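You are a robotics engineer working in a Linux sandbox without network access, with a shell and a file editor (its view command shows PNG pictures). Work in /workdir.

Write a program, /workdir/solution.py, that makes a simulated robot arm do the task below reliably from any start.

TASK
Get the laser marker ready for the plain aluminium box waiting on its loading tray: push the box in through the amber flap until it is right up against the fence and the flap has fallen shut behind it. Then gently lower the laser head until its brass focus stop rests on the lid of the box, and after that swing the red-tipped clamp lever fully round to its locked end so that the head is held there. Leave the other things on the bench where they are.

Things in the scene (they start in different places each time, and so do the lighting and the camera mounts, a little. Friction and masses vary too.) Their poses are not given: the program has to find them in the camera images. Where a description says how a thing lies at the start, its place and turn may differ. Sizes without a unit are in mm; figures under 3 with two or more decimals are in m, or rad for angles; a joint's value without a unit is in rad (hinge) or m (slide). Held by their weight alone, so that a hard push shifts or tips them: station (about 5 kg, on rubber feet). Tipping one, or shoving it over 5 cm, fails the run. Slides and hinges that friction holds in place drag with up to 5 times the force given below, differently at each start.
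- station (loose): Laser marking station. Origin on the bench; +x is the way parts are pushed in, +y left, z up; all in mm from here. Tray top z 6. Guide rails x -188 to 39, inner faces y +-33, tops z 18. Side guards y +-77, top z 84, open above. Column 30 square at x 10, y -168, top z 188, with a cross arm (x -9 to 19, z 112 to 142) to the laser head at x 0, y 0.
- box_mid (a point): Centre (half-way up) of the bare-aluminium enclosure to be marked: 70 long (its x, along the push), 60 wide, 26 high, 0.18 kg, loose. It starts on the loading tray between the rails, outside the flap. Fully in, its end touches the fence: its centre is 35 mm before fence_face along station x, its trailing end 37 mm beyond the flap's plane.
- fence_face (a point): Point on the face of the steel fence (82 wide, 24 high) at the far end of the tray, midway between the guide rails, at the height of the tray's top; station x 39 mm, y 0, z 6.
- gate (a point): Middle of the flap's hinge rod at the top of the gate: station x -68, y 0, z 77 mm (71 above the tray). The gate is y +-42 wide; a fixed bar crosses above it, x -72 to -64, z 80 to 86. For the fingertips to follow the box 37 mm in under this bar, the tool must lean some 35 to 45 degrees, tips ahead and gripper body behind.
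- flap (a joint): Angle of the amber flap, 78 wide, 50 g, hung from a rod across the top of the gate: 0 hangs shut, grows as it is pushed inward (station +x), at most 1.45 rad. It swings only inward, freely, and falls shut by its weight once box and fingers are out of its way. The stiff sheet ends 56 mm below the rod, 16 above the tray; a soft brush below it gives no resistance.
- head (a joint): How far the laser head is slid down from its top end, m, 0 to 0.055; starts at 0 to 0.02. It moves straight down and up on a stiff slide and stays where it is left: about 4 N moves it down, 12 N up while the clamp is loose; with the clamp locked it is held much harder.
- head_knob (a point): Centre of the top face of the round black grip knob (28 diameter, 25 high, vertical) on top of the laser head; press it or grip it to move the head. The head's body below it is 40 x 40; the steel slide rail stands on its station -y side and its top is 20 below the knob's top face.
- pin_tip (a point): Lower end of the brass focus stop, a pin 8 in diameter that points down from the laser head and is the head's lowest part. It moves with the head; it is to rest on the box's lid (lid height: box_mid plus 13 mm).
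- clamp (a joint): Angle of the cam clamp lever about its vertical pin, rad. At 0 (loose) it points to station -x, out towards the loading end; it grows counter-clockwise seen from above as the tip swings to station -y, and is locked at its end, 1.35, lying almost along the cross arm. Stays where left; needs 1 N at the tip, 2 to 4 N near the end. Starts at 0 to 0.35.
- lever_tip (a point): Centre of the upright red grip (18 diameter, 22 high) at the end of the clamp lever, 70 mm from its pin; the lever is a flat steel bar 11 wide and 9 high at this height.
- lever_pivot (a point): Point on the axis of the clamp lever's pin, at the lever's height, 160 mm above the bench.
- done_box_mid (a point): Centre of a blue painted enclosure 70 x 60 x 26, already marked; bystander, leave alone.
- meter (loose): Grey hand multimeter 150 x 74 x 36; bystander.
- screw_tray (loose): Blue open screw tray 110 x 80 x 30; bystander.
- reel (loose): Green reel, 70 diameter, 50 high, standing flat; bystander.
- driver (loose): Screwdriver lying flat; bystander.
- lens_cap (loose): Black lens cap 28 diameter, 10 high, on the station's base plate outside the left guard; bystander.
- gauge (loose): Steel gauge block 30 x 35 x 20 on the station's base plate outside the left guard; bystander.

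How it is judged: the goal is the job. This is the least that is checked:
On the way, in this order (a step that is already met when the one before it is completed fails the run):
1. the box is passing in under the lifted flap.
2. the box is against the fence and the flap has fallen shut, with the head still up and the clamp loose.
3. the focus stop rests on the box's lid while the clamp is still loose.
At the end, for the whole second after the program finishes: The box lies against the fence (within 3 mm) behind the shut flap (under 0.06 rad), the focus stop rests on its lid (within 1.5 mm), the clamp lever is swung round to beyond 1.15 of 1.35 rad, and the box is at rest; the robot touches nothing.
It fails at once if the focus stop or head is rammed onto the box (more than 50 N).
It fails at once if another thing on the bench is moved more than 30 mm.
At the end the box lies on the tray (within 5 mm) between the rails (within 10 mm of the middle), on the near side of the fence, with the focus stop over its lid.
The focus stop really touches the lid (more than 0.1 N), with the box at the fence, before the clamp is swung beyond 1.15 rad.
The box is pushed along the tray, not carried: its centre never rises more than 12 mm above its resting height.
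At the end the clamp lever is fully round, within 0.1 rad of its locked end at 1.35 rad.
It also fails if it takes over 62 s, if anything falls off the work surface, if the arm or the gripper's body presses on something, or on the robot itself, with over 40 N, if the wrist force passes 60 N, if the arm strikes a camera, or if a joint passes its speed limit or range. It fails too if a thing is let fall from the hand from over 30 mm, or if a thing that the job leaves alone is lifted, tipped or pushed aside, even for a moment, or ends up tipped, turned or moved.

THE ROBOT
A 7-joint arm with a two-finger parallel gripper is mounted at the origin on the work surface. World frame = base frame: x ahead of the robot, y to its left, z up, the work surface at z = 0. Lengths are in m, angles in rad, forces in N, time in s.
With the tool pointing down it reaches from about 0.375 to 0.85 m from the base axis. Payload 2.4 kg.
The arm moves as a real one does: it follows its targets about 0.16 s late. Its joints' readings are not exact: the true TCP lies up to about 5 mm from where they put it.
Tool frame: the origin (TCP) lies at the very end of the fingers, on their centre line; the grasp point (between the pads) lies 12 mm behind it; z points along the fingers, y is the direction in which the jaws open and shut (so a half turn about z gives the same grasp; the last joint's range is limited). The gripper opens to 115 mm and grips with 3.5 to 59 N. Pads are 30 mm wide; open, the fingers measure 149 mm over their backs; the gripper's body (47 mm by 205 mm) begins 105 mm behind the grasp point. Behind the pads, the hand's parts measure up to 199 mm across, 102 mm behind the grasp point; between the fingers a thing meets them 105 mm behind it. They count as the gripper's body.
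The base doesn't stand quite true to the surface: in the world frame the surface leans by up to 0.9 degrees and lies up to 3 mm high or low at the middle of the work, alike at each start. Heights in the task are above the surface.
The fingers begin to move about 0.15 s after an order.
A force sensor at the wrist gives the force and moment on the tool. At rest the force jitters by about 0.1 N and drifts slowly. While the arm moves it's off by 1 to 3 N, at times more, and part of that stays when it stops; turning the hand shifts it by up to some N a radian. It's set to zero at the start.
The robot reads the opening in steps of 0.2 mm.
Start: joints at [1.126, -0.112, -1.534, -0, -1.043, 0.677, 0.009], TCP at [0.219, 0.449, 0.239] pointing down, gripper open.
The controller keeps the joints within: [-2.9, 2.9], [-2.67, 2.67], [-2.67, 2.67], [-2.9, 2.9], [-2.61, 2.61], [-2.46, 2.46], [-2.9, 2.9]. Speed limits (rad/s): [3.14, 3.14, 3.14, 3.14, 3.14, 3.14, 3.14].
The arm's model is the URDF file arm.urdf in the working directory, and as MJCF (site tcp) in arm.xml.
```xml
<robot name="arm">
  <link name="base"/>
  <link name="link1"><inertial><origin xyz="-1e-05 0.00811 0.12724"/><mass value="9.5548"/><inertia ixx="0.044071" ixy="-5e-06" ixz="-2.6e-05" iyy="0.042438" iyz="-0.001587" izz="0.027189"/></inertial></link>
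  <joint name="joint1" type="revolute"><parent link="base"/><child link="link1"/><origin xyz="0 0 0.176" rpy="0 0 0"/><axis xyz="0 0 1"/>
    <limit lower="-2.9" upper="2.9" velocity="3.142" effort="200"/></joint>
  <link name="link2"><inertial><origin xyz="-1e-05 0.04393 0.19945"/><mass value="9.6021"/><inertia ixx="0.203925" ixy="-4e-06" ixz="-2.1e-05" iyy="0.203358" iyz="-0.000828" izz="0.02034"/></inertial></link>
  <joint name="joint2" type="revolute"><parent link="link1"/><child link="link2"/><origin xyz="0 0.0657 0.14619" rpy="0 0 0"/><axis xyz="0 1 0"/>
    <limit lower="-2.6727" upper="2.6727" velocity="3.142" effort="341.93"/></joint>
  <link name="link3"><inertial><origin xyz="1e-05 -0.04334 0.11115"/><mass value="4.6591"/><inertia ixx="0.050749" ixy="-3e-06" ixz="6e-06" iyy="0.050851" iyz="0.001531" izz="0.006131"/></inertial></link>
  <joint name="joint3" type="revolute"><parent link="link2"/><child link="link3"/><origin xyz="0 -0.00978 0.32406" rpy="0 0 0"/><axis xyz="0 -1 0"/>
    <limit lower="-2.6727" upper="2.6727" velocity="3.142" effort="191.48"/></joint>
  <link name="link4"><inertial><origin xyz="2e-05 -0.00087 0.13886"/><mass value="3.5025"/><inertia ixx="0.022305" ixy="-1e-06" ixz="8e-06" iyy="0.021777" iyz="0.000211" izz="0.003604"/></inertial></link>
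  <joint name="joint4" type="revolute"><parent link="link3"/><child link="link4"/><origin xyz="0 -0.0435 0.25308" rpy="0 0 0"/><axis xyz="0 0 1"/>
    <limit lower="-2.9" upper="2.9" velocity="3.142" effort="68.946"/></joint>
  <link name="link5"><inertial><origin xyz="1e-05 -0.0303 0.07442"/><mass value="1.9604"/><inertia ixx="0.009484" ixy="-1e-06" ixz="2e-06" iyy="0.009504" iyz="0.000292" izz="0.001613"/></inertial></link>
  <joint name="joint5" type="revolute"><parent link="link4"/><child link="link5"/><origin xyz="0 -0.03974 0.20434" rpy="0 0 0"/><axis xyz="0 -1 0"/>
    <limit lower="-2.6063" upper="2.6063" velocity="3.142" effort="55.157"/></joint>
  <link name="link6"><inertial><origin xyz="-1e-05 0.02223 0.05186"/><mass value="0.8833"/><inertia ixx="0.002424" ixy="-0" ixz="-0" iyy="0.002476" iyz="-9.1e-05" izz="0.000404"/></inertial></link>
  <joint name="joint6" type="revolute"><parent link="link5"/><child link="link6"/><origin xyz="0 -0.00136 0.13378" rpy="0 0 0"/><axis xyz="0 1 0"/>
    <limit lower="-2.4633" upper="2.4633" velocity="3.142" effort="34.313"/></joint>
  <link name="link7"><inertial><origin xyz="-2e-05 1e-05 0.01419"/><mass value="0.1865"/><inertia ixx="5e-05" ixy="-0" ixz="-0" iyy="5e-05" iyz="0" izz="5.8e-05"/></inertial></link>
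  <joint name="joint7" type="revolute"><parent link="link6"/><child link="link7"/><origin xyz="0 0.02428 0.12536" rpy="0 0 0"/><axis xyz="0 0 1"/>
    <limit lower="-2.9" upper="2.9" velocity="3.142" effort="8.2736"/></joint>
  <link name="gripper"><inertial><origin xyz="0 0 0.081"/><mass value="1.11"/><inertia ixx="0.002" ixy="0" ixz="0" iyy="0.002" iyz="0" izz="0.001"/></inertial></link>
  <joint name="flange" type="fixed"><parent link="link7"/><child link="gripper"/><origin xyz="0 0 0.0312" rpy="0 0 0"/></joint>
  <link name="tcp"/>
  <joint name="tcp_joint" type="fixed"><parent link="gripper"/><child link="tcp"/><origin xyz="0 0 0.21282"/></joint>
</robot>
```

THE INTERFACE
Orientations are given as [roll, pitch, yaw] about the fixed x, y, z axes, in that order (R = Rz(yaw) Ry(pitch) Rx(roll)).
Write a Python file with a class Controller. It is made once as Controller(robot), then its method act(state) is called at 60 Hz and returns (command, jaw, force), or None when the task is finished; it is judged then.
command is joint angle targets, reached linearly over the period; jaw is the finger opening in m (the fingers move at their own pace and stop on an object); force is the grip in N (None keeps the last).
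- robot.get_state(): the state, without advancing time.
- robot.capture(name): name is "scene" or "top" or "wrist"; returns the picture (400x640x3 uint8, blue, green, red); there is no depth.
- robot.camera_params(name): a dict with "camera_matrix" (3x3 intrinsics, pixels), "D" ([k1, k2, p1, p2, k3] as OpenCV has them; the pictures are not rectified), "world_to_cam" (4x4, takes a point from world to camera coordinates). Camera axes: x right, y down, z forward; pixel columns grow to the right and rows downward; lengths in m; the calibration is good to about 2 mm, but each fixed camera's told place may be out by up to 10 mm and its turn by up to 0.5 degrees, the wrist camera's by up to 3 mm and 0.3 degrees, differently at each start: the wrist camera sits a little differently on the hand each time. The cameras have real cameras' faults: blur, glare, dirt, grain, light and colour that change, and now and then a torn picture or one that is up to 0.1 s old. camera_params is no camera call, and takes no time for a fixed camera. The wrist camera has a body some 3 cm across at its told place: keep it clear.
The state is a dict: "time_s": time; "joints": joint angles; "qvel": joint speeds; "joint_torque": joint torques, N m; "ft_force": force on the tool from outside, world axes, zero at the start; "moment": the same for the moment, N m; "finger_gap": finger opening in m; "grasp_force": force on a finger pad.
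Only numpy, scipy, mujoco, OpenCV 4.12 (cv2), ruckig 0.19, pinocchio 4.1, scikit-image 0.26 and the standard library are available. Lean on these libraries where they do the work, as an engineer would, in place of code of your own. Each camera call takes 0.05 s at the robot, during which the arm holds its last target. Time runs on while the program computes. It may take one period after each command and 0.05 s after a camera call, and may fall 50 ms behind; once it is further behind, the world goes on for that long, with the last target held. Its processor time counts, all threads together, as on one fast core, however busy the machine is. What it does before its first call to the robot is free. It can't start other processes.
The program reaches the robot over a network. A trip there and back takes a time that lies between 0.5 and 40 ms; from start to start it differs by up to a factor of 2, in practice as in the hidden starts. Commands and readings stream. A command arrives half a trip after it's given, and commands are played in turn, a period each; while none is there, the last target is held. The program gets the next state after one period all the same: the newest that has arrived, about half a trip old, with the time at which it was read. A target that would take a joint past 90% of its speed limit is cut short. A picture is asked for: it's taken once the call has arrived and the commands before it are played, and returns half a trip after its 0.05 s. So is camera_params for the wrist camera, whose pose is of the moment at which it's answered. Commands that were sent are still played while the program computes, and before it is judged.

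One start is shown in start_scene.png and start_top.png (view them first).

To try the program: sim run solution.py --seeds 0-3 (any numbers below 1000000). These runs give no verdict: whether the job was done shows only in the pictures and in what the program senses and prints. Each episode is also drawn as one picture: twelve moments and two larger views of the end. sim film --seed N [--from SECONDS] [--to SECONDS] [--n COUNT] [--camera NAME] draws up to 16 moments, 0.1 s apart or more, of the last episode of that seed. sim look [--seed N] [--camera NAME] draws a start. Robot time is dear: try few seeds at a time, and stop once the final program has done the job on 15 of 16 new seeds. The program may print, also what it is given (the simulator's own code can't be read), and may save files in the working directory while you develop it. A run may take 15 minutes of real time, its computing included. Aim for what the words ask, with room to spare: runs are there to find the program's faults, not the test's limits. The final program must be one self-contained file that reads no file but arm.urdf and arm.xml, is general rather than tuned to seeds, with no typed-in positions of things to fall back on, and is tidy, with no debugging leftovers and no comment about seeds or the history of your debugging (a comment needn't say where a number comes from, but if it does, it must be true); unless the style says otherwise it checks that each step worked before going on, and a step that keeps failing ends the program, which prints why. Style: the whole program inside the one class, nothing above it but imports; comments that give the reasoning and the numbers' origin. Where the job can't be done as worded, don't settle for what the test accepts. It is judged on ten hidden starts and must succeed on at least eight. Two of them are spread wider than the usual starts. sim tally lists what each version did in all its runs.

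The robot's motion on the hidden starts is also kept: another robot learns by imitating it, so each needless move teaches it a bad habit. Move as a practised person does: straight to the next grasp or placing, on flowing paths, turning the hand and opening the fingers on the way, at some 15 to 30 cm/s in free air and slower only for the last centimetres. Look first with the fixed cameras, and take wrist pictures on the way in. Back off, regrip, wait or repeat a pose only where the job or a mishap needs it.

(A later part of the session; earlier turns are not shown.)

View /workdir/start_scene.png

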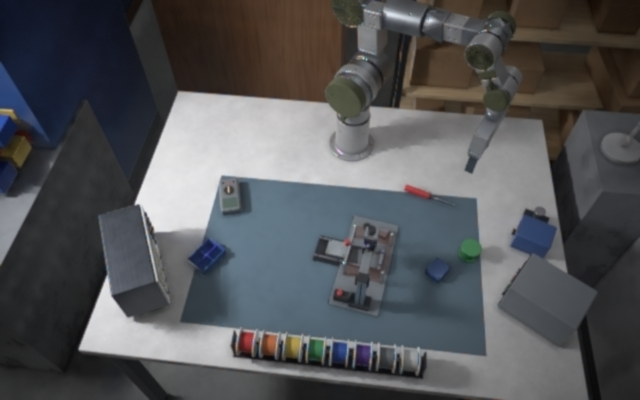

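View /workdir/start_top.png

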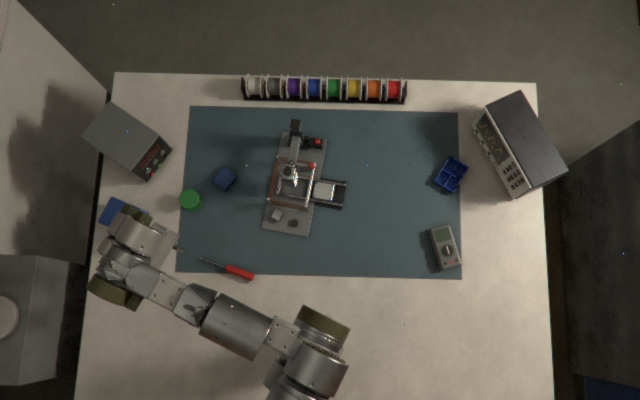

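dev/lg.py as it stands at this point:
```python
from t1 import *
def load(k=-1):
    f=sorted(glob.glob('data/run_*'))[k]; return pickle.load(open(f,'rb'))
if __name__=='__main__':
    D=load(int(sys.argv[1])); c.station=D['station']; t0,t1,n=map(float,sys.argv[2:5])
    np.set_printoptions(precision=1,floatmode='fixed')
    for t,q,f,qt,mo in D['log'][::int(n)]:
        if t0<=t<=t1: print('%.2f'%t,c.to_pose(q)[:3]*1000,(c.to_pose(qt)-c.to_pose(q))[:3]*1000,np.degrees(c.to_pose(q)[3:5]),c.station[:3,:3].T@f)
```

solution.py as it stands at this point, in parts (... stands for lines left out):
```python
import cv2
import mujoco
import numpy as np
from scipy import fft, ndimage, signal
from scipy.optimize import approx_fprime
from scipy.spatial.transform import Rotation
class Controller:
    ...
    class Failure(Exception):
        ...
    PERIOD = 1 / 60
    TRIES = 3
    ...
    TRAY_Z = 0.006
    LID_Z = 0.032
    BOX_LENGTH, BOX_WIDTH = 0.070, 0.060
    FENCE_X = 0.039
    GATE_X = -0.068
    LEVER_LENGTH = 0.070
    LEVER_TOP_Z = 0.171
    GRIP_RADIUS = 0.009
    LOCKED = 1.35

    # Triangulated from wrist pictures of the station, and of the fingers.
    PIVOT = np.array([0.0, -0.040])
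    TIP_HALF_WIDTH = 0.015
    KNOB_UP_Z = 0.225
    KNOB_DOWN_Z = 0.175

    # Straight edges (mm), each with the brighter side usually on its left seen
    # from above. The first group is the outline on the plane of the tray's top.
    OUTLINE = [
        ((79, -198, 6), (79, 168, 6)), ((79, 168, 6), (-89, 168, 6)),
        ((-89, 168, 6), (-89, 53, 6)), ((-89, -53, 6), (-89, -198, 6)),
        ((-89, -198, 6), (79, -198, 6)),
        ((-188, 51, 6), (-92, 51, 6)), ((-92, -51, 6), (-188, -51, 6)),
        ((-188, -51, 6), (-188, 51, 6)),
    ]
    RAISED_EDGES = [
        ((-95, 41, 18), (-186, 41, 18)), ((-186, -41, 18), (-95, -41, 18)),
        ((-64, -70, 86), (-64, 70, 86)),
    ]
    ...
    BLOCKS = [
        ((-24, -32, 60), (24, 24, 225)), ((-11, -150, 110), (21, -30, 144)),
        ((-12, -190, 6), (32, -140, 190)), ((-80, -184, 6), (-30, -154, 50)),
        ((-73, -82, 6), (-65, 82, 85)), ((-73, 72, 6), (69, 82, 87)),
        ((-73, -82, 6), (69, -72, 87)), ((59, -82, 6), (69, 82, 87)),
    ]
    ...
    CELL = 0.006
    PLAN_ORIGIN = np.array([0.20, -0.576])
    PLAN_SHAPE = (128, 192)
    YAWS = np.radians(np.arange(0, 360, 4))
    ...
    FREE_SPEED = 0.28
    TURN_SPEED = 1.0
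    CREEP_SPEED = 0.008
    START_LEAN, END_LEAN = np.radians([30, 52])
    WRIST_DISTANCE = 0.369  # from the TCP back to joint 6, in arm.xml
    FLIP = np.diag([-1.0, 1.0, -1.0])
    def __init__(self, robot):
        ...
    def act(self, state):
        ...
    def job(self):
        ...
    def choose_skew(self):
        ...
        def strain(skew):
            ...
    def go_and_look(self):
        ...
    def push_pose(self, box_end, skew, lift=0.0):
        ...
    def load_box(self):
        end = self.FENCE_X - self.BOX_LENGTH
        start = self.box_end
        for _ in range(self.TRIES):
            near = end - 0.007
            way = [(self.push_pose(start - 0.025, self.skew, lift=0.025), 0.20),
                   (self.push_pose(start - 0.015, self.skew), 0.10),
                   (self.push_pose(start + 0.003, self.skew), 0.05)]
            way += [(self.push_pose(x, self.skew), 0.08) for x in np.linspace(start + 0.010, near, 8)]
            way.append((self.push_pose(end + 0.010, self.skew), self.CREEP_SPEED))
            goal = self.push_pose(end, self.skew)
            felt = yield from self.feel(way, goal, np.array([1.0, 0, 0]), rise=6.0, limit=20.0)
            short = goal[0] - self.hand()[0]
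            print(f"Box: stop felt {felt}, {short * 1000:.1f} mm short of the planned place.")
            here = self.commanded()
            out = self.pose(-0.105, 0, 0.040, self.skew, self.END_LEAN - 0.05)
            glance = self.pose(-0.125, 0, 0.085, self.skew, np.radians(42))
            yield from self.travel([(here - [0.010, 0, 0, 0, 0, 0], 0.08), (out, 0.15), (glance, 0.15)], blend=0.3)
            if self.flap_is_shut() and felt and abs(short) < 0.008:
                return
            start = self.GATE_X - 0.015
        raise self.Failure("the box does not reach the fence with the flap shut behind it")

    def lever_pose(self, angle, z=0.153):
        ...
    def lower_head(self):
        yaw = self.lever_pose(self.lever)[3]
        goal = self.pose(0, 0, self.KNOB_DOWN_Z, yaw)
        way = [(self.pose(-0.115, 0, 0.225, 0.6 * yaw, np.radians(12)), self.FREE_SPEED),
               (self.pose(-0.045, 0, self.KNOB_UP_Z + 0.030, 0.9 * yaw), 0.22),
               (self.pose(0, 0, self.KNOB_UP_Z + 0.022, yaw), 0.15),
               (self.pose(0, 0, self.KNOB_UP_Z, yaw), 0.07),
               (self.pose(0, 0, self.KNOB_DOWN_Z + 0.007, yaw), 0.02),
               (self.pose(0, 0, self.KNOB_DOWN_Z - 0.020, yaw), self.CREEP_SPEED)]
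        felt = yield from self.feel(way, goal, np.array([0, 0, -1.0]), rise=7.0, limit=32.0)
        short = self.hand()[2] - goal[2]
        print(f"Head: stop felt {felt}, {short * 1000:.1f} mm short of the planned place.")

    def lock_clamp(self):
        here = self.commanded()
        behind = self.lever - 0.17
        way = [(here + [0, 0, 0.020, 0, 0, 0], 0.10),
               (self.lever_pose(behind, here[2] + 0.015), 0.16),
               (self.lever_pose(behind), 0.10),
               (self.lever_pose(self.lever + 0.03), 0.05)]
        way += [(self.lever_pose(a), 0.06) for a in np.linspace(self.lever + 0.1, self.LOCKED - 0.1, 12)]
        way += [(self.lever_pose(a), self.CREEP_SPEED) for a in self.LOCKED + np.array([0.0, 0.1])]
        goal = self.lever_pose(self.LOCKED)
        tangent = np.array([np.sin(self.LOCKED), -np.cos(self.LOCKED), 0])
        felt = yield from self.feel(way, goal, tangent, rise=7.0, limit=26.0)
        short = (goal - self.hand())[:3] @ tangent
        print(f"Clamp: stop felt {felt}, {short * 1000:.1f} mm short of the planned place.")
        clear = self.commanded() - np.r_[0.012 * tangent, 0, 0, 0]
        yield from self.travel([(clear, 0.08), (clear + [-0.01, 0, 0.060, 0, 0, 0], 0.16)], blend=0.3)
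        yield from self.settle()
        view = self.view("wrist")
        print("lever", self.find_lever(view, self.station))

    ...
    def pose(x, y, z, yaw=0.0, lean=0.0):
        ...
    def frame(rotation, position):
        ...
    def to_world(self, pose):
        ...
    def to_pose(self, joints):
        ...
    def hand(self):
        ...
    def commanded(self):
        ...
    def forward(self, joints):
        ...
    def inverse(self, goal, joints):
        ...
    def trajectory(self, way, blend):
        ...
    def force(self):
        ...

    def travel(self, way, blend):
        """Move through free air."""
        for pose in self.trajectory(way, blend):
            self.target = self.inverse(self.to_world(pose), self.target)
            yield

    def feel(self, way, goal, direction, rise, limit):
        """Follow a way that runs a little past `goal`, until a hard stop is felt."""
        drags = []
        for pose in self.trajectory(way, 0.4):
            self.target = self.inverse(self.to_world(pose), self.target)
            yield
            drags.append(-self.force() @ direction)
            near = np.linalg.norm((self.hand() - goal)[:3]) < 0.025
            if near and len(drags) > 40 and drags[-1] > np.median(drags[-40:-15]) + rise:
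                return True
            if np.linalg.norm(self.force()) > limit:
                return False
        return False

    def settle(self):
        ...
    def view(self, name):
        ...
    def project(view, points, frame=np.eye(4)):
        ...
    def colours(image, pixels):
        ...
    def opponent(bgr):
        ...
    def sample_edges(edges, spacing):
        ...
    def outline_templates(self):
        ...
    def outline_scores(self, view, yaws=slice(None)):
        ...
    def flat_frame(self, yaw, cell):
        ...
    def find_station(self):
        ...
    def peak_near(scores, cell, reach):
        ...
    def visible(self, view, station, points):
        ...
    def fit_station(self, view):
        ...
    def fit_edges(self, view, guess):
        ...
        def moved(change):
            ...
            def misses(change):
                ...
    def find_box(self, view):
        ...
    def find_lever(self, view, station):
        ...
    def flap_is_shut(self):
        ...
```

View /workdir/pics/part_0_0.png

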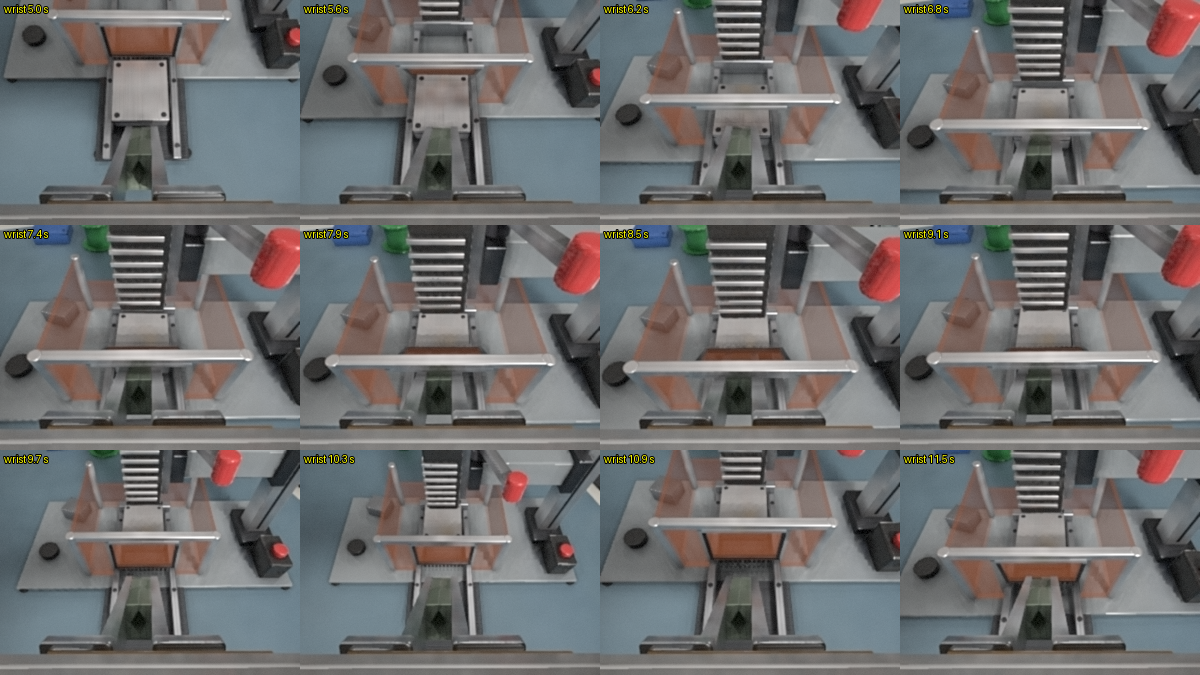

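```bash
cd /workdir; sim film --seed 0 --from 6.5 --to 8.7 --n 4 --camera wrist; python dev/lg.py -1 12 15.5 6; ls pics
```

```text
picture: /workdir/pics/part_1_0.png
12.07 [-41.7  -0.1  25.2] [ 1.9  0.1 -0.3] [ 0.1 52.0] [-1.0  0.3  1.9]
12.18 [-40.7  -0.1  25.0] [ 1.6  0.1 -0.2] [ 0.1 52.0] [-1.3  0.3  1.9]
12.28 [-39.7  -0.0  24.9] [ 1.4  0.0 -0.1] [ 0.1 52.0] [-1.1  0.6  1.9]
12.38 [-38.8   0.1  24.8] [ 1.3 -0.1  0.0] [ 0.0 52.0] [-1.0  0.7  2.0]
12.47 [-37.9   0.1  24.7] [ 1.3 -0.1  0.1] [ 0.0 52.0] [-1.1  0.7  2.3]
12.57 [-37.1   0.2  24.6] [ 1.2 -0.2  0.2] [-0.0 52.0] [-1.0  0.4  2.2]
12.68 [-36.3   0.3  24.5] [ 1.2 -0.3  0.3] [-0.0 52.0] [-1.2  0.4  2.0]
12.78 [-35.5   0.3  24.4] [ 1.2 -0.3  0.4] [-0.1 52.0] [-1.0  0.4  2.0]
12.88 [-34.6   0.4  24.3] [ 1.2 -0.4  0.6] [-0.1 52.0] [-1.0  0.4  2.2]
12.97 [-33.8   0.5  24.2] [ 1.1 -0.5  0.7] [-0.1 52.0] [-1.2  0.1  2.2]
13.07 [-33.0   0.6  24.0] [ 1.1 -0.6  0.8] [-0.1 52.0] [-1.1  0.0  2.0]
13.18 [-32.1   0.7  23.9] [ 1.0 -0.7  0.9] [-0.2 52.1] [-1.1  0.3  2.2]
13.28 [-31.3   0.8  24.0] [ 1.0 -0.8  0.8] [-0.2 52.1] [-1.3  0.5  1.7]
13.38 [-30.5   0.6  24.5] [ 1.0 -0.6  0.3] [-0.1 52.0] [-1.2  0.6  2.0]
13.47 [-29.8   0.5  24.7] [ 1.1 -0.5  0.1] [-0.0 52.0] [-1.4  0.9  2.1]
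13.57 [-29.0   0.4  24.9] [ 1.1 -0.4 -0.1] [-0.0 52.0] [-1.4  0.6  1.9]
13.68 [-28.1   0.4  25.0] [ 1.0 -0.4 -0.2] [-0.0 52.0] [-1.3  0.5  2.1]
13.78 [-27.3   0.5  25.1] [ 0.6 -0.5 -0.3] [-0.0 52.0] [-1.3  0.4  2.1]
13.88 [-26.7   0.6  25.1] [ 0.1 -0.6 -0.3] [ 0.0 52.1] [-1.1  0.6  2.1]
13.97 [-26.4   0.6  25.1] [-0.2 -0.6 -0.3] [ 0.0 52.0] [-1.5  0.8  2.3]
14.07 [-26.4   0.6  25.1] [-1.6 -0.6 -0.3] [-0.0 52.0] [-1.5  0.6  2.0]
14.18 [-26.4   0.6  25.1] [-8.1 -0.6  0.0] [-0.0 52.0] [-1.4  0.7  2.0]
14.28 [-27.2   0.5  25.3] [-19.3  -0.5   1.7] [ 0.0 52.1] [0.6 0.4 2.3]
14.38 [-36.6   1.3  24.2] [-24.4  -1.3   6.1] [-0.2 51.8] [-0.8  0.6  1.6]
14.47 [-50.5   1.0  26.2] [-25.2  -1.0   7.3] [-0.2 51.3] [-0.6  0.6  1.7]
14.57 [-65.5  -0.1  30.6] [-24.8   0.1   6.2] [ 0.0 50.8] [-0.9  0.2  2.3]
14.68 [-80.7  -0.5  34.3] [-22.5   0.5   7.9] [ 0.0 50.1] [-0.6  0.4  1.9]
14.78 [-95.2  -0.1  37.8] [-15.9   0.1  15.8] [-0.2 49.4] [-1.4  0.0  2.0]
14.88 [-105.8    0.9   45.3] [-11.3  -0.9  22.1] [-0.4 48.0] [-1.9  0.4  0.3]
14.97 [-114.6    0.1   58.5] [-8.0 -0.1 21.3] [-0.4 46.2] [-1.1  1.0  1.7]
15.07 [-121.3   -0.7   72.4] [-3.6  0.7 12.3] [-0.2 44.2] [-0.4  0.9  2.8]
15.18 [-125.5   -2.0   83.2] [0.5 2.0 1.8] [ 0.1 42.7] [-0.6  0.4  3.4]
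15.32 [-125.6    0.6   85.5] [ 0.7 -0.6 -1.0] [-0.1 42.2] [-0.4  0.9  1.4]
15.43 [-125.3    0.9   85.3] [ 1.2 -0.9 -6.8] [-0.1 42.1] [-0.5  0.4  2.0]
film_2_0.png
film_3_0.png
look_1.png
look_10.png
look_11.png
look_12.png
look_13.png
look_14.png
look_15.png
look_16.png
look_17.png
look_18.png
look_19.png
look_2.png
look_3.png
look_4.png
look_5.png
look_6.png
look_7.png
look_8.png
look_9.png
part_0_0.png
part_1_0.png
s0.png
s1.png
s2.png
s3.png
s4.png
s5.png
s6.png
s7.png
s8.png
s9.png
z.png
```

View /workdir/pics/part_1_0.png

```bash
cd /workdir; python - <<'E'
import sys; sys.path.insert(0,'dev')
from lg import *
D=load(); vs=[v for v in D['views'] if v[0]=='wrist']; print(len(vs))
cv2.imwrite('pics/z.png',cv2.hconcat([cv2.resize(draw(v[2],D['station'],1)[:260,170:450],None,fx=3.4,fy=3.4,interpolation=cv2.INTER_CUBIC) for v in (vs[2],vs[4])]))
E
```

View /workdir/pics/z.png

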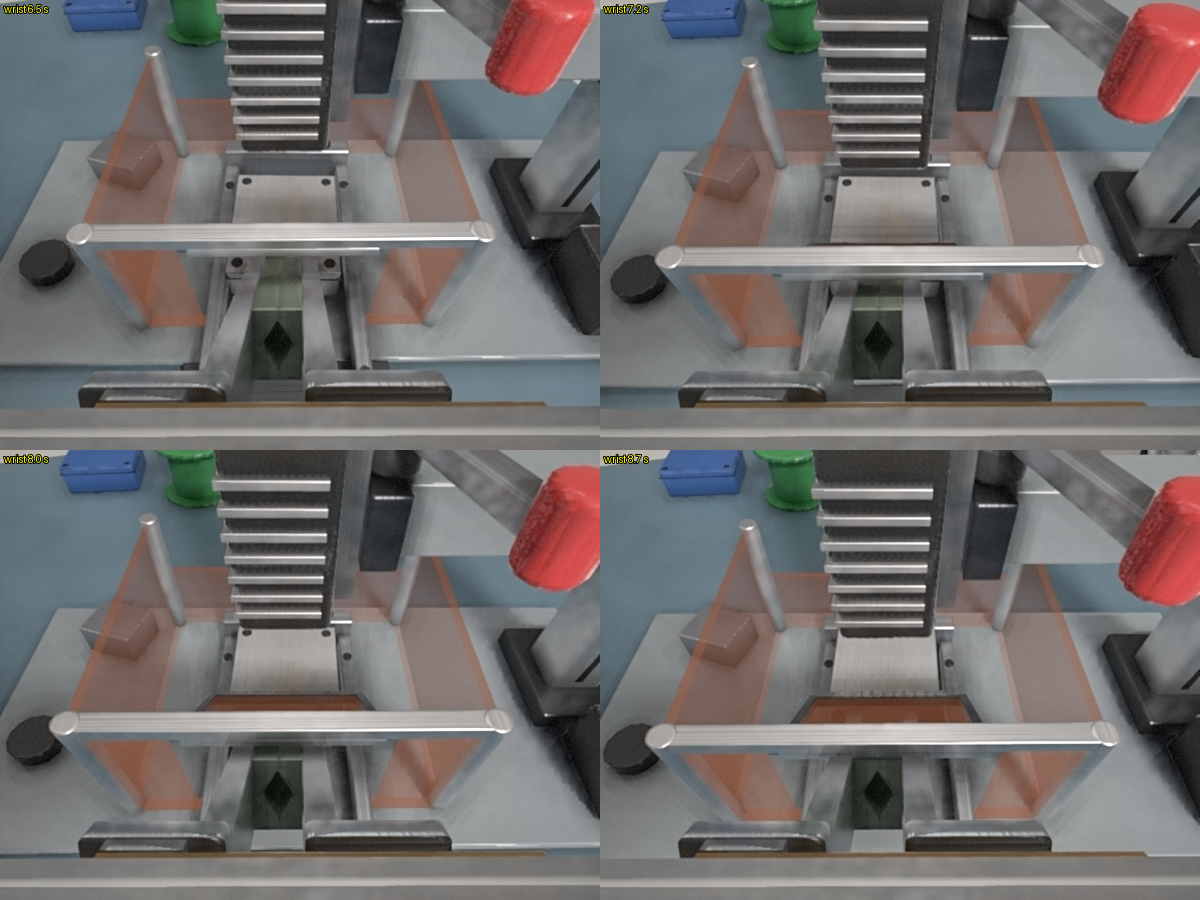

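```text
5
```

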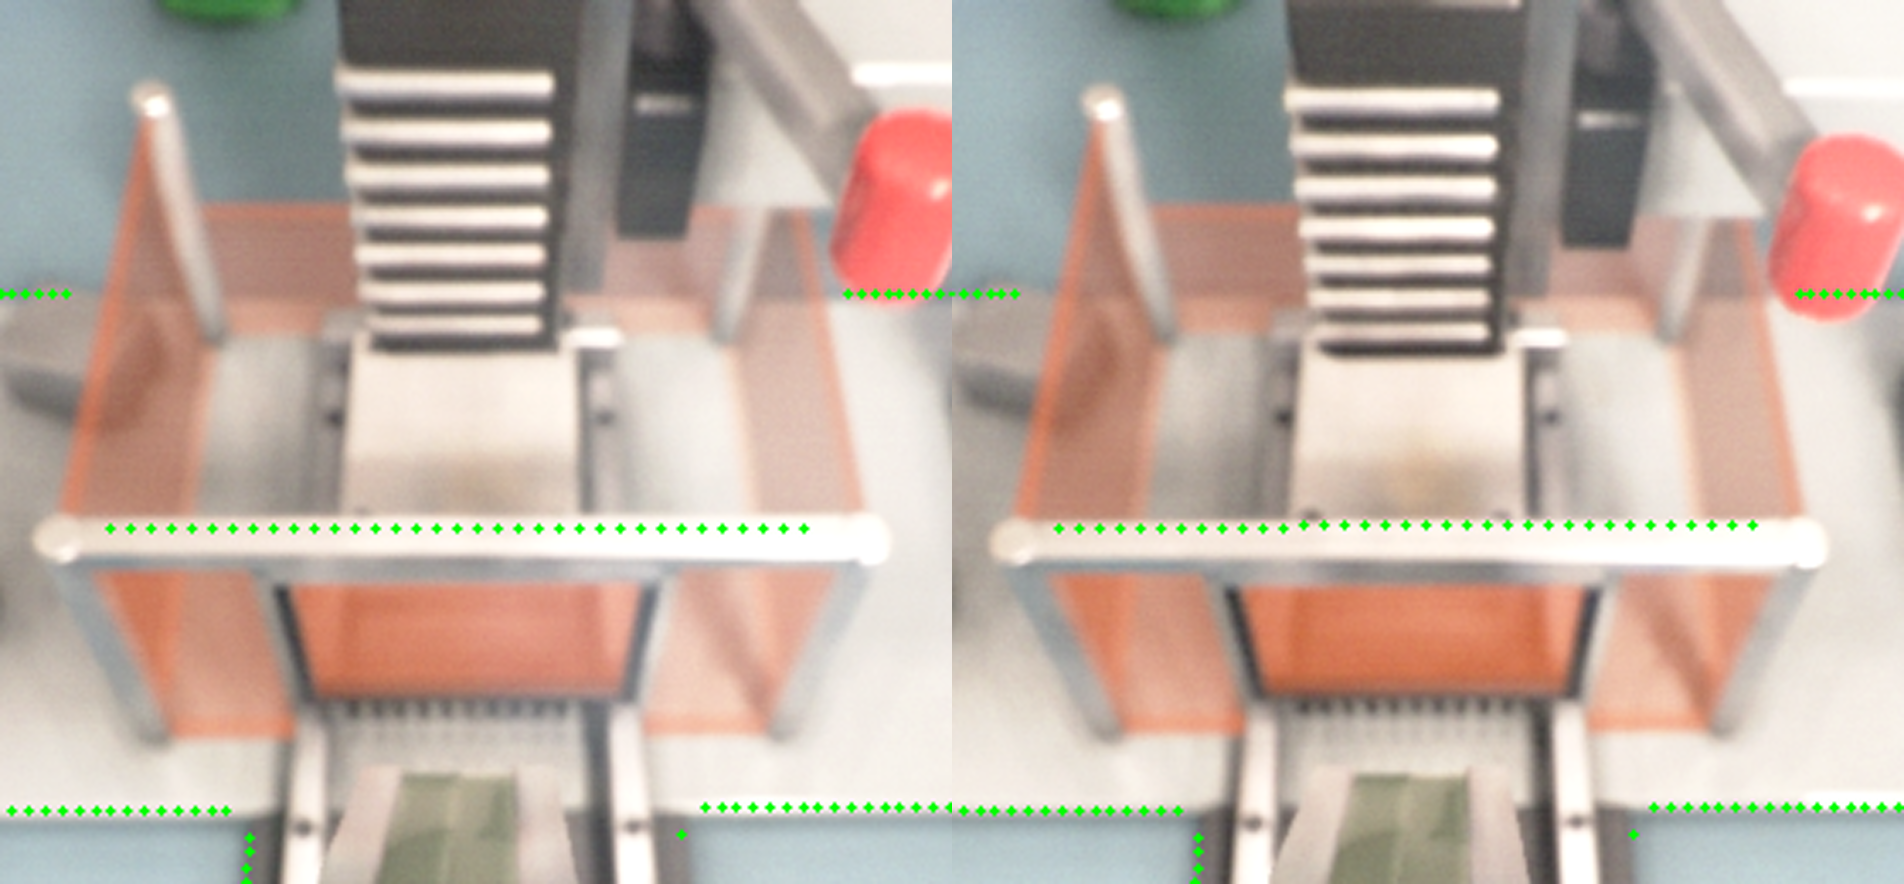

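```bash
cd /workdir; python - <<'E'
s=open('solution.py').read()
s=s.replace("self.push_pose(end + 0.010, self.skew), self","self.push_pose(end + 0.020, self.skew), self").replace("abs(short) < 0.008","abs(short) < 0.018")
s=s.replace("rise=6.0, limit=20.0)","rise=4.0, limit=20.0, ride=True)")
s=s.replace("def feel(self, way, goal, direction, rise, limit):","def feel(self, way, goal, direction, rise, limit, ride=False):")
s=s.replace("""        drags = []
        for pose in self.trajectory(way, 0.4):
            self.target = self.inverse(self.to_world(pose), self.target)
            yield
""","""        drags = []
        lift = np.zeros(6)
        rest = self.force()
        for pose in self.trajectory(way, 0.4):
            self.target = self.inverse(self.to_world(pose + lift), self.target)
            yield
            if ride and self.force()[2] - rest[2] > 3.5:
                lift[2] = min(lift[2] + 0.003 * self.PERIOD, 0.004)
""")
s=s.replace("self.pose(-0.105, 0, 0.040,","self.pose(-0.105, 0, 0.050,").replace("here - [0.010, 0, 0, 0, 0, 0]","here + [-0.010, 0, 0.005, 0, 0, 0]")
s=s.replace("KNOB_UP_Z = 0.225","KNOB_UP_Z = 0.229").replace("self.KNOB_DOWN_Z - 0.020, yaw), self.CREEP_SPEED","self.KNOB_DOWN_Z - 0.020, yaw), 0.005").replace("KNOB_DOWN_Z + 0.007","KNOB_DOWN_Z + 0.012")
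s=s.replace("np.array([0.0, 0.1])","np.array([0.0, 0.15])")
open('solution.py','w').write(s)
E
cat solution.py dev/wrap.py > dev/d.py; sim run dev/d.py --seeds 1-1; python dev/lg.py -1 5.5 30 6
```

```text
seed 1: ran (24.05 s, 0.37 s of it while the program computed)
  peaks (forces smoothed over 0.04 s; joint_speed as a share of its limit): {'wrist_N': 18.01, 'joint_speed': 0.5}
  printed:
    Box: stop felt True, -7.6 mm short of the planned place.
    Head: stop felt True, 6.4 mm short of the planned place.
    Clamp: stop felt False, -4.7 mm short of the planned place.
    lever 1.362443811376953
    Done: box at the fence, flap shut, head on the lid, clamp locked.
    {'lever': np.float64(0.162), 'box_end': np.float64(-0.162), 'skew': np.float64(0.0), 'quality': np.float64(0.898), 'box_score': np.float32(18.027), 'red_score': np.float32(0.255)} [0.4983 0.1852 0.0051] [ 3.0000e-02 -1.0000e-02  1.0655e+02]
    /workdir/data/run_1799216408490.pkl
seed 1 drawn, picture: /workdir/pics/film_4_1.png
1 run
5.58 [-141.8   -2.7   23.1] [11.5  2.7 -1.1] [ 0.3 33.9] [-0.3 -2.1  3.2]
5.67 [-133.4   -0.8   22.8] [11.1  0.8 -0.1] [ 0.2 35.6] [-1.6 -1.6  6.8]
5.78 [-125.3    0.2   22.6] [10.9 -0.2  0.7] [ 0.1 37.3] [-1.5 -1.2  6.9]
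5.88 [-117.2    0.8   22.5] [10.9 -0.8  1.4] [ 0.0 38.9] [-1.4 -0.9  4.9]
5.97 [-109.6    0.8   22.4] [11.3 -0.8  2.0] [-0.0 40.4] [-1.0 -0.3  2.6]
6.08 [-102.0    0.9   22.5] [11.7 -0.9  2.2] [-0.0 41.9] [-0.7 -1.2  0.3]
6.17 [-94.7   0.6  22.9] [12.4 -0.6  2.1] [-0.1 43.4] [-0.2 -0.8 -1.0]
6.28 [-87.1   0.3  23.7] [12.8 -0.3  1.5] [-0.0 45.0] [-0.2 -1.0 -0.9]
6.38 [-79.4   0.0  24.4] [13.1 -0.0  1.2] [-0.0 46.5] [ 0.1 -0.7 -1.3]
6.47 [-71.7  -0.1  24.8] [13.3  0.1  0.9] [-0.0 48.0] [-0.5 -1.5 -1.7]
6.58 [-64.3  -0.7  25.4] [13.7  0.7  0.5] [ 0.0 49.4] [ 0.2 -0.7 -1.2]
6.67 [-58.2  -2.2  26.6] [13.1  2.2 -0.6] [ 0.1 50.4] [-0.4 -1.2 -1.1]
6.78 [-52.5  -1.4  27.0] [ 9.7  1.4 -1.0] [-0.0 51.3] [-0.2 -1.1 -1.4]
6.88 [-46.7   0.4  27.2] [ 4.8 -0.4 -1.2] [-0.1 51.9] [-0.0 -1.1 -1.0]
6.97 [-44.2   0.2  27.0] [ 3.1 -0.2 -1.0] [-0.1 52.0] [-0.4 -1.0 -0.4]
7.08 [-42.5   0.0  26.9] [ 2.2 -0.0 -0.9] [ 0.0 52.1] [-1.0 -1.2  0.9]
7.17 [-41.0   0.1  26.8] [ 1.5 -0.1 -0.8] [ 0.1 52.1] [-1.1 -1.1  1.9]
7.28 [-39.7   0.2  26.8] [ 1.0 -0.2 -0.6] [ 0.1 52.2] [-1.9 -1.2  3.4]
7.38 [-38.6   0.3  26.7] [ 0.7 -0.3 -0.2] [ 0.1 52.2] [-1.9 -1.2  5.1]
7.47 [-37.4   0.5  26.7] [ 0.4 -0.5  0.1] [ 0.0 52.3] [-1.9 -1.3  5.8]
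7.58 [-36.4   0.7  26.7] [ 0.1 -0.7  0.4] [-0.0 52.3] [-2.1 -1.3  6.2]
7.67 [-35.4   1.0  26.6] [-0.1 -1.0  0.7] [-0.1 52.4] [-2.2 -1.4  5.8]
7.78 [-34.7   1.1  26.7] [ 0.0 -1.1  1.0] [-0.1 52.3] [-2.0 -1.4  5.4]
7.88 [-34.0   1.1  26.7] [ 0.1 -1.1  1.3] [-0.1 52.3] [-1.8 -1.4  4.5]
7.97 [-33.3   1.1  26.7] [ 0.2 -1.1  1.5] [-0.1 52.3] [-1.8 -1.5  4.0]
8.07 [-32.6   1.2  26.8] [ 0.3 -1.2  1.8] [-0.2 52.2] [-1.4 -1.2  3.5]
8.18 [-32.2   1.1  26.9] [ 0.7 -1.1  1.8] [-0.2 52.1] [-1.0 -0.8  1.7]
8.28 [-31.9   0.8  27.0] [ 1.2 -0.8  1.7] [-0.1 52.0] [-0.6 -0.6 -0.1]
8.38 [-31.3   0.3  27.2] [ 1.4 -0.3  1.4] [-0.1 51.9] [-0.9 -0.6 -0.8]
8.47 [-31.1   0.3  27.3] [ 2.0 -0.3  1.4] [-0.1 51.9] [-2.3 -0.1 -1.9]
8.57 [-30.4   0.1  27.7] [ 2.1 -0.1  0.9] [-0.1 51.9] [-2.8  0.2 -1.8]
8.68 [-29.5  -0.1  28.0] [2.0 0.1 0.6] [-0.0 51.9] [-3.1  0.1 -1.8]
8.78 [-29.0  -0.3  28.0] [2.3 0.3 0.6] [-0.0 51.9] [-4.8  0.3 -1.7]
8.88 [-28.8  -0.4  28.0] [2.1 0.4 0.8] [-0.0 51.8] [-6.8  0.8 -1.0]
8.97 [-28.8  -0.5  27.9] [-1.2  0.5  2.4] [-0.0 51.8] [-7.1  1.2 -1.5]
9.07 [-28.8  -0.4  27.9] [-9.5  0.4  5.8] [-0.1 51.8] [-7.6  0.7 -1.6]
9.18 [-29.3  -0.4  28.5] [-22.1   0.4   8.7] [-0.1 51.8] [  2.3  -1.6 -11.1]
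9.28 [-37.8   0.6  34.7] [-28.2  -0.6   6.0] [ 0.2 51.8] [ 1.9 -0.4 -5.4]
9.38 [-53.9  -1.5  41.7] [-26.7   1.5   2.5] [ 0.5 51.2] [-0.9 -1.2 -1.9]
9.47 [-68.9   0.2  44.8] [-26.2  -0.2   3.0] [ 0.3 50.7] [ 0.3 -0.7 -1.3]
9.57 [-84.2   0.6  46.9] [-22.7  -0.6   8.1] [ 0.1 50.1] [ 0.8 -1.6 -0.7]
9.68 [-98.5   1.0  49.4] [-16.3  -1.0  17.9] [-0.3 49.1] [-0.8 -1.9 -1.3]
9.78 [-107.6    3.6   55.5] [-14.1  -3.6  23.8] [-0.7 47.5] [ 0.8  0.2 -2.6]
9.88 [-119.0    1.2   70.1] [-5.9 -1.2 14.6] [-0.5 44.9] [-1.2 -1.7 -0.0]
9.97 [-124.4   -0.0   81.8] [-0.6  0.0  3.2] [-0.1 43.1] [ 0.4 -1.0 -0.1]
10.13 [-127.0   -1.2   85.8] [ 2.1  1.2 -0.4] [ 0.0 42.1] [-0.0 -1.4 -0.5]
10.23 [-126.0   -0.2   84.6] [1.4 0.2 5.0] [-0.2 42.0] [-0.0 -1.4 -1.0]
10.33 [-124.2    2.2   85.6] [ 0.3 -2.2 14.9] [-1.3 41.8] [ 0.0 -1.0 -1.8]
10.43 [-124.5    1.4   91.1] [ 1.6 -1.4 23.2] [-3.9 40.2] [-0.1 -1.3 -1.6]
10.53 [-124.5    0.5  104.3] [ 2.6 -0.5 24.1] [-7.7 37.6] [-0.5 -0.7 -1.7]
10.63 [-123.3    0.2  119.8] [ 2.4 -0.2 22.7] [-12.1  34.6] [-0.3 -0.8 -1.3]
10.73 [-122.0    0.5  134.5] [ 2.2 -0.5 22.1] [-16.8  31.6] [-0.2 -0.2 -1.0]
10.83 [-120.6    0.8  148.8] [ 1.7 -0.8 21.8] [-21.6  28.6] [ 1.0  0.2 -0.4]
10.93 [-119.2    1.2  163.0] [ 1.3 -1.2 21.7] [-26.5  25.6] [-0.0 -0.4  0.0]
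11.03 [-117.8    1.6  177.2] [ 1.0 -1.6 21.6] [-31.3  22.5] [-0.3  0.5  0.1]
11.13 [-115.6    3.6  189.0] [ 0.2 -3.6 23.7] [-36.2  19.5] [ 0.2  0.4 -0.7]
11.23 [-114.5    3.5  201.3] [ 4.7 -3.5 23.2] [-41.1  16.5] [-0.0 -0.1 -0.4]
11.33 [-111.9    2.5  215.1] [13.9 -2.5 18.0] [-46.0  13.6] [0.1 0.1 0.4]
11.43 [-103.7    2.7  225.8] [20.5 -2.7 14.6] [-51.0  10.9] [-1.3  0.6 -1.3]
11.53 [-90.7   2.7 237.0] [22.3 -2.7 10.6] [-56.0   8.4] [-1.1  0.3  0.7]
11.63 [-76.1   4.7 244.2] [22.5 -4.7  9.8] [-61.1   5.7] [-0.1  1.8 -0.2]
11.73 [-61.4   4.5 251.0] [22.6 -4.5  5.8] [-66.1   3.2] [-0.5  0.5  0.1]
11.83 [-46.7   3.5 255.5] [22.7 -3.5 -0.3] [-70.5   1.4] [-0.2  0.4  1.4]
11.93 [-32.1   3.5 256.1] [21.9 -3.5 -3.8] [-74.1   0.4] [-0.4  0.4  0.8]
12.03 [-17.9   3.9 255.0] [15.9 -3.9 -7.2] [-77.0   0.0] [-0.1  0.9 -0.4]
12.13 [ -6.3   1.4 255.2] [  6.3  -1.4 -13.9] [-79.0   0.4] [0.8 0.6 0.6]
12.23 [ -0.6   2.7 249.8] [  0.6  -2.7 -15.2] [-80.1   0.1] [1.4 1.2 0.3]
12.33 [  0.0   2.5 242.3] [ -0.0  -2.5 -12.9] [-80.5  -0.0] [-0.5  0.7  0.2]
12.43 [ -0.1   1.8 234.5] [ 0.1 -1.8 -7.9] [-80.7  -0.1] [-0.3  1.3  0.0]
12.53 [ -0.3   1.5 229.1] [ 0.3 -1.5 -4.6] [-80.7  -0.1] [ 0.1  1.2 -0.1]
12.63 [ -0.2   0.7 226.4] [ 0.2 -0.7 -3.9] [-80.7  -0.1] [0.3 1.1 0.5]
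12.73 [ -0.2   0.2 224.3] [ 0.2 -0.2 -3.7] [-80.7  -0.0] [0.0 1.3 0.4]
12.83 [ -0.1   0.1 222.1] [ 0.1 -0.1 -3.6] [-80.7  -0.0] [-0.0  1.0  0.0]
12.93 [ -0.0   0.1 220.0] [ 0.0 -0.1 -3.4] [-80.7  -0.0] [0.2 0.8 0.1]
13.03 [ -0.0   0.1 217.9] [ 0.0 -0.1 -3.4] [-80.7  -0.0] [-0.1  1.1  0.3]
13.13 [  0.0   0.0 215.9] [-0.0 -0.0 -3.4] [-80.7  -0.0] [-0.2  1.7  6.6]
13.23 [  0.0  -0.0 215.7] [-0.0  0.0 -5.2] [-80.7   0.0] [-0.1  3.4  8.8]
13.33 [  0.0  -0.0 213.8] [-0.0  0.0 -5.3] [-80.7   0.0] [0.0 3.0 8.2]
13.43 [  0.0  -0.0 211.7] [-0.0  0.0 -5.2] [-80.7   0.0] [0.1 3.4 8.4]
13.53 [  0.1  -0.0 209.7] [-0.1  0.0 -5.1] [-80.7   0.0] [0.2 3.5 8.4]
13.63 [  0.1  -0.0 207.7] [-0.1  0.0 -5.1] [-80.7   0.0] [-0.1  3.8  8.0]
13.73 [  0.1  -0.0 205.6] [-0.1  0.0 -5.1] [-80.7   0.0] [0.3 3.8 8.1]
13.83 [  0.1  -0.0 203.6] [-0.1  0.0 -5.1] [-80.7   0.0] [-0.0  3.7  7.9]
13.93 [  0.1  -0.0 201.6] [-0.1  0.0 -5.1] [-80.7   0.0] [0.4 4.2 8.0]
14.03 [  0.1  -0.0 199.6] [-0.1  0.0 -5.1] [-80.7   0.0] [0.3 4.3 8.1]
14.13 [  0.1  -0.0 197.6] [-0.1  0.0 -5.0] [-80.7   0.0] [0.3 4.6 8.2]
14.23 [  0.1  -0.0 195.5] [-0.1  0.0 -5.0] [-80.7   0.0] [0.2 4.6 8.5]
14.33 [  0.1  -0.0 193.5] [-0.1  0.0 -4.9] [-80.7   0.0] [0.1 5.0 8.3]
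14.43 [  0.1  -0.0 191.5] [-0.1  0.0 -4.4] [-80.7  -0.0] [0.4 5.0 7.9]
14.53 [  0.1  -0.0 189.7] [-0.1  0.0 -3.3] [-80.7  -0.0] [0.4 5.2 7.9]
14.63 [  0.1  -0.0 188.5] [-0.1  0.0 -2.6] [-80.7  -0.0] [0.3 4.8 7.9]
14.73 [  0.1  -0.0 187.8] [-0.1  0.0 -2.4] [-80.7  -0.0] [0.5 5.0 8.1]
14.83 [  0.1  -0.0 187.3] [-0.1  0.0 -2.4] [-80.7  -0.0] [0.4 4.9 8.1]
14.93 [  0.1  -0.0 186.8] [-0.1  0.0 -2.4] [-80.7  -0.0] [0.6 5.2 8.2]
15.03 [  0.1  -0.0 186.3] [-0.1  0.0 -2.4] [-80.7  -0.0] [0.2 5.1 8.2]
15.13 [  0.1  -0.0 185.8] [-0.1  0.0 -2.4] [-80.7  -0.0] [0.2 5.2 8.3]
15.23 [  0.1  -0.0 185.3] [-0.1  0.0 -2.4] [-80.7  -0.0] [0.4 5.2 8.2]
15.33 [  0.1  -0.0 184.8] [-0.1  0.0 -2.4] [-80.7  -0.0] [0.2 5.2 7.9]
15.43 [  0.1  -0.0 184.3] [-0.1  0.0 -2.4] [-80.7  -0.0] [0.2 5.1 8.3]
15.53 [  0.2  -0.0 183.7] [-0.2  0.0 -2.4] [-80.7  -0.0] [0.3 5.1 7.9]
15.63 [  0.1  -0.0 183.2] [-0.1  0.0 -2.4] [-80.7  -0.0] [0.2 5.2 7.8]
15.73 [  0.2  -0.0 182.7] [-0.2  0.0 -2.4] [-80.7  -0.0] [0.4 5.1 7.9]
15.83 [  0.2  -0.0 182.2] [-0.2  0.0 -2.4] [-80.7  -0.0] [0.4 5.2 8.0]
15.93 [  0.2  -0.0 181.7] [-0.2  0.0 -2.4] [-80.7  -0.0] [0.5 5.4 8.0]
16.03 [  0.2  -0.0 181.5] [-0.2  0.0 -2.6] [-80.7  -0.0] [0.4 6.1 9.8]
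16.13 [  0.2  -0.0 181.5] [-0.2  0.0 -3.1] [-80.7  -0.0] [ 0.5  6.5 11.9]
16.23 [  0.2  -0.0 181.4] [-0.2  0.0 -3.6] [-80.7   0.0] [ 0.4  6.8 13.9]
16.33 [  0.2  -0.1 181.4] [-0.2  0.1 -3.8] [-80.7   0.0] [ 0.4  7.1 15.9]
16.43 [  0.2  -0.1 181.4] [-0.2  0.1 -2.5] [-80.7   0.0] [ 0.3  7.5 17.1]
16.53 [  0.2  -0.0 181.4] [-0.2  0.0  2.8] [-80.7   0.0] [ 0.5  7.1 16.9]
16.63 [  0.2  -0.0 181.4] [-2.0 -0.4 10.7] [-80.7   0.0] [ 0.4  5.6 12.7]
16.73 [  0.1  -0.6 182.4] [-10.4  -1.7  13.7] [-80.7   0.0] [ 0.3  0.6 -1.3]
16.83 [ -2.3  -1.6 190.0] [-22.4  -3.9   5.8] [-81.2   0.0] [ 1.9  1.3 -0.1]
16.93 [-13.7  -4.3 195.1] [-26.5  -4.6  -0.4] [-82.7   0.2] [0.6 1.1 1.3]
17.03 [-29.2  -5.6 194.7] [-26.2  -6.7  -1.3] [-84.8  -0.1] [0.2 1.2 0.2]
17.13 [-45.5  -9.3 193.3] [-20.7  -5.4  -3.8] [-87.0  -0.1] [0.5 1.4 0.0]
17.23 [-59.6 -13.0 191.3] [-10.0  -2.5  -9.8] [-88.9  -0.0] [-0.9  0.9  0.1]
17.33 [-67.4 -14.1 187.1] [ -2.4  -1.4 -15.5] [-90.0  -0.2] [-0.7  2.1 -0.8]
17.43 [-69.7 -17.3 180.9] [ -0.1   1.7 -19.0] [-90.4   0.2] [-0.1  0.8  0.8]
17.53 [-69.7 -15.7 169.5] [ -0.5  -1.5 -14.3] [-90.4  -0.0] [ 0.4  1.2 -0.5]
17.63 [-69.7 -15.5 159.9] [-1.5 -5.5 -6.8] [-89.6  -0.1] [ 0.2  1.9 -0.8]
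17.73 [-70.4 -18.0 154.7] [-1.9 -7.9 -1.7] [-87.6  -0.1] [0.5 0.6 0.4]
17.83 [-71.1 -19.4 149.9] [ -2.2 -11.8   3.1] [-84.4  -0.4] [ 0.6  1.7 -0.8]
17.93 [-72.3 -25.8 149.3] [ -1.4 -11.1   3.7] [-80.6  -0.2] [ 0.7  0.9 -0.1]
18.03 [-73.1 -32.0 149.6] [ -0.6 -10.9   3.4] [-76.4  -0.1] [ 0.4  0.9 -0.1]
18.13 [-73.9 -35.1 149.3] [  0.6 -13.8   3.7] [-71.9  -0.4] [-1.4  4.5  3.1]
18.23 [-74.3 -41.4 149.3] [  2.0 -13.4   3.7] [-67.4  -0.4] [-2.1  3.3  2.8]
18.33 [-74.4 -47.2 149.2] [  3.5 -13.4   3.8] [-62.8  -0.4] [-1.3  2.7  2.8]
18.43 [-74.3 -52.6 149.1] [  5.3 -13.7   3.9] [-58.3  -0.4] [-0.1  3.5  2.6]
18.53 [-73.6 -58.4 148.9] [  7.0 -13.4   4.1] [-53.7  -0.4] [-1.0  3.4  3.2]
18.63 [-72.2 -64.5 148.9] [  8.4 -12.6   4.1] [-49.1  -0.4] [-2.3  2.3  2.3]
18.73 [-70.3 -70.6 148.9] [  9.7 -11.5   4.1] [-44.5  -0.3] [-3.9  2.0  2.1]
18.83 [-67.9 -76.5 148.9] [ 10.9 -10.4   4.1] [-39.9  -0.2] [-4.0  0.9  2.1]
18.93 [-65.3 -81.9 148.9] [12.3 -9.5  4.1] [-35.2  -0.3] [-5.6  0.2  1.9]
19.03 [-62.2 -87.2 148.9] [13.3 -8.1  4.1] [-30.6  -0.2] [-5.7 -0.3  1.4]
19.13 [-58.5 -92.4 149.0] [12.9 -5.8  4.0] [-26.1  -0.2] [-6.7 -1.4  0.8]
19.23 [-54.7 -96.8 149.0] [10.6 -2.5  4.0] [-22.2  -0.2] [-6.7 -3.1  0.9]
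19.33 [-52.1 -99.5 149.0] [ 8.7 -0.4  4.0] [-19.6  -0.2] [-6.0 -3.1  0.8]
19.43 [ -50.7 -100.8  149.0] [7.9 0.5 4.0] [-18.3  -0.2] [-5.5 -3.5  0.4]
19.53 [ -50.1 -101.4  149.0] [8.0 0.7 4.0] [-17.5  -0.2] [-6.2 -3.6 -0.1]
19.63 [ -49.6 -101.9  149.0] [8.2 0.7 4.0] [-16.8  -0.2] [-6.5 -3.4 -0.1]
19.73 [ -48.4 -102.3  149.0] [7.6 0.7 4.0] [-16.1  -0.2] [-4.8 -3.4 -0.3]
19.83 [ -48.0 -102.7  149.0] [7.9 0.6 4.0] [-15.5  -0.2] [-5.7 -3.5 -0.3]
19.93 [ -47.5 -103.2  149.0] [8.0 0.6 4.0] [-14.9  -0.2] [-6.1 -3.4 -0.1]
20.03 [ -46.4 -104.0  149.0] [7.6 1.1 4.0] [-14.3  -0.1] [-4.7 -3.9 -0.3]
20.13 [ -46.0 -104.4  149.0] [7.9 1.0 4.0] [-13.6  -0.2] [-5.2 -3.7 -0.1]
20.23 [ -45.5 -104.9  149.0] [8.1 1.1 4.0] [-13.0  -0.2] [-5.5 -4.0 -0.3]
20.33 [ -44.3 -105.3  149.0] [7.6 1.2 4.0] [-12.4  -0.2] [-4.5 -4.0 -0.4]
20.43 [ -43.8 -105.8  149.0] [7.9 1.3 4.0] [-11.8  -0.2] [-4.9 -4.3 -0.6]
20.53 [ -43.3 -106.2  149.0] [8.0 1.4 4.0] [-11.2  -0.2] [-5.6 -4.4 -0.1]
20.63 [ -42.1 -106.9  149.0] [7.6 1.7 4.0] [-10.5  -0.1] [-4.8 -4.6 -0.2]
20.73 [ -41.7 -107.3  149.0] [7.8 1.7 4.0] [-9.9 -0.2] [-5.2 -4.5  0.0]
20.83 [ -41.1 -107.7  149.1] [8.0 1.8 3.9] [-9.3 -0.2] [-5.8 -4.5 -0.3]
20.93 [ -40.0 -108.1  149.0] [7.6 1.8 4.0] [-8.7 -0.2] [-4.4 -4.5 -0.2]
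21.03 [ -39.4 -108.5  149.1] [7.7 1.9 3.9] [-8.1 -0.2] [-4.6 -4.8 -0.3]
21.13 [ -38.9 -108.9  149.1] [7.9 1.9 3.9] [-7.4 -0.2] [-5.1 -4.8 -0.5]
21.23 [ -38.0 -109.4  149.1] [7.7 2.0 3.9] [-6.8 -0.2] [-4.9 -4.9 -0.4]
21.33 [ -37.2 -109.9  149.1] [7.6 2.2 3.9] [-6.2 -0.2] [-4.1 -5.3 -0.6]
21.43 [ -36.4 -110.4  149.1] [7.3 2.4 3.9] [-5.6 -0.2] [-4.1 -5.2 -0.4]
21.53 [ -36.0 -110.7  149.1] [7.1 2.6 3.9] [-5.1 -0.2] [-4.4 -5.1 -0.2]
21.63 [ -35.7 -110.9  149.1] [6.8 2.7 3.9] [-4.8 -0.2] [-4.9 -5.4 -0.2]
21.73 [ -35.6 -110.9  149.1] [6.5 2.9 3.9] [-4.6 -0.2] [-5.0 -5.3 -0.2]
21.83 [ -35.6 -110.9  149.1] [3.0 3.7 3.9] [-4.6 -0.2] [-4.8 -5.3 -0.2]
21.93 [ -35.6 -111.0  149.1] [-3.5  5.0  6.6] [-4.4 -0.2] [-4.8 -5.3 -0.6]
22.03 [ -36.3 -108.1  148.8] [-6.7  2.6 18.7] [-4.1 -0.1] [ 1.9 -0.4 -0.2]
22.13 [ -40.9 -102.4  151.2] [-4.8 -3.1 32.1] [-4.1 -0.1] [ 0.7 -0.4 -2.9]
22.23 [ -44.2 -104.1  168.0] [-4.1 -1.4 31.0] [-4.1 -0.1] [ 0.7 -1.8 -0.4]
22.33 [ -47.0 -107.0  188.4] [-3.2  1.5 22.1] [-4.0 -0.1] [ 0.8 -1.4  1.1]
22.43 [ -49.3 -107.1  203.8] [-1.3  1.6  9.2] [-4.1 -0.1] [ 0.5 -1.1  0.9]
22.53 [ -50.5 -106.2  211.6] [-0.1  0.7  1.4] [-4.1 -0.0] [ 0.8 -1.2  1.2]
22.63 [ -50.4 -103.7  211.8] [-0.2 -1.8  1.2] [-4.1 -0.0] [ 0.8 -0.3 -0.1]
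```

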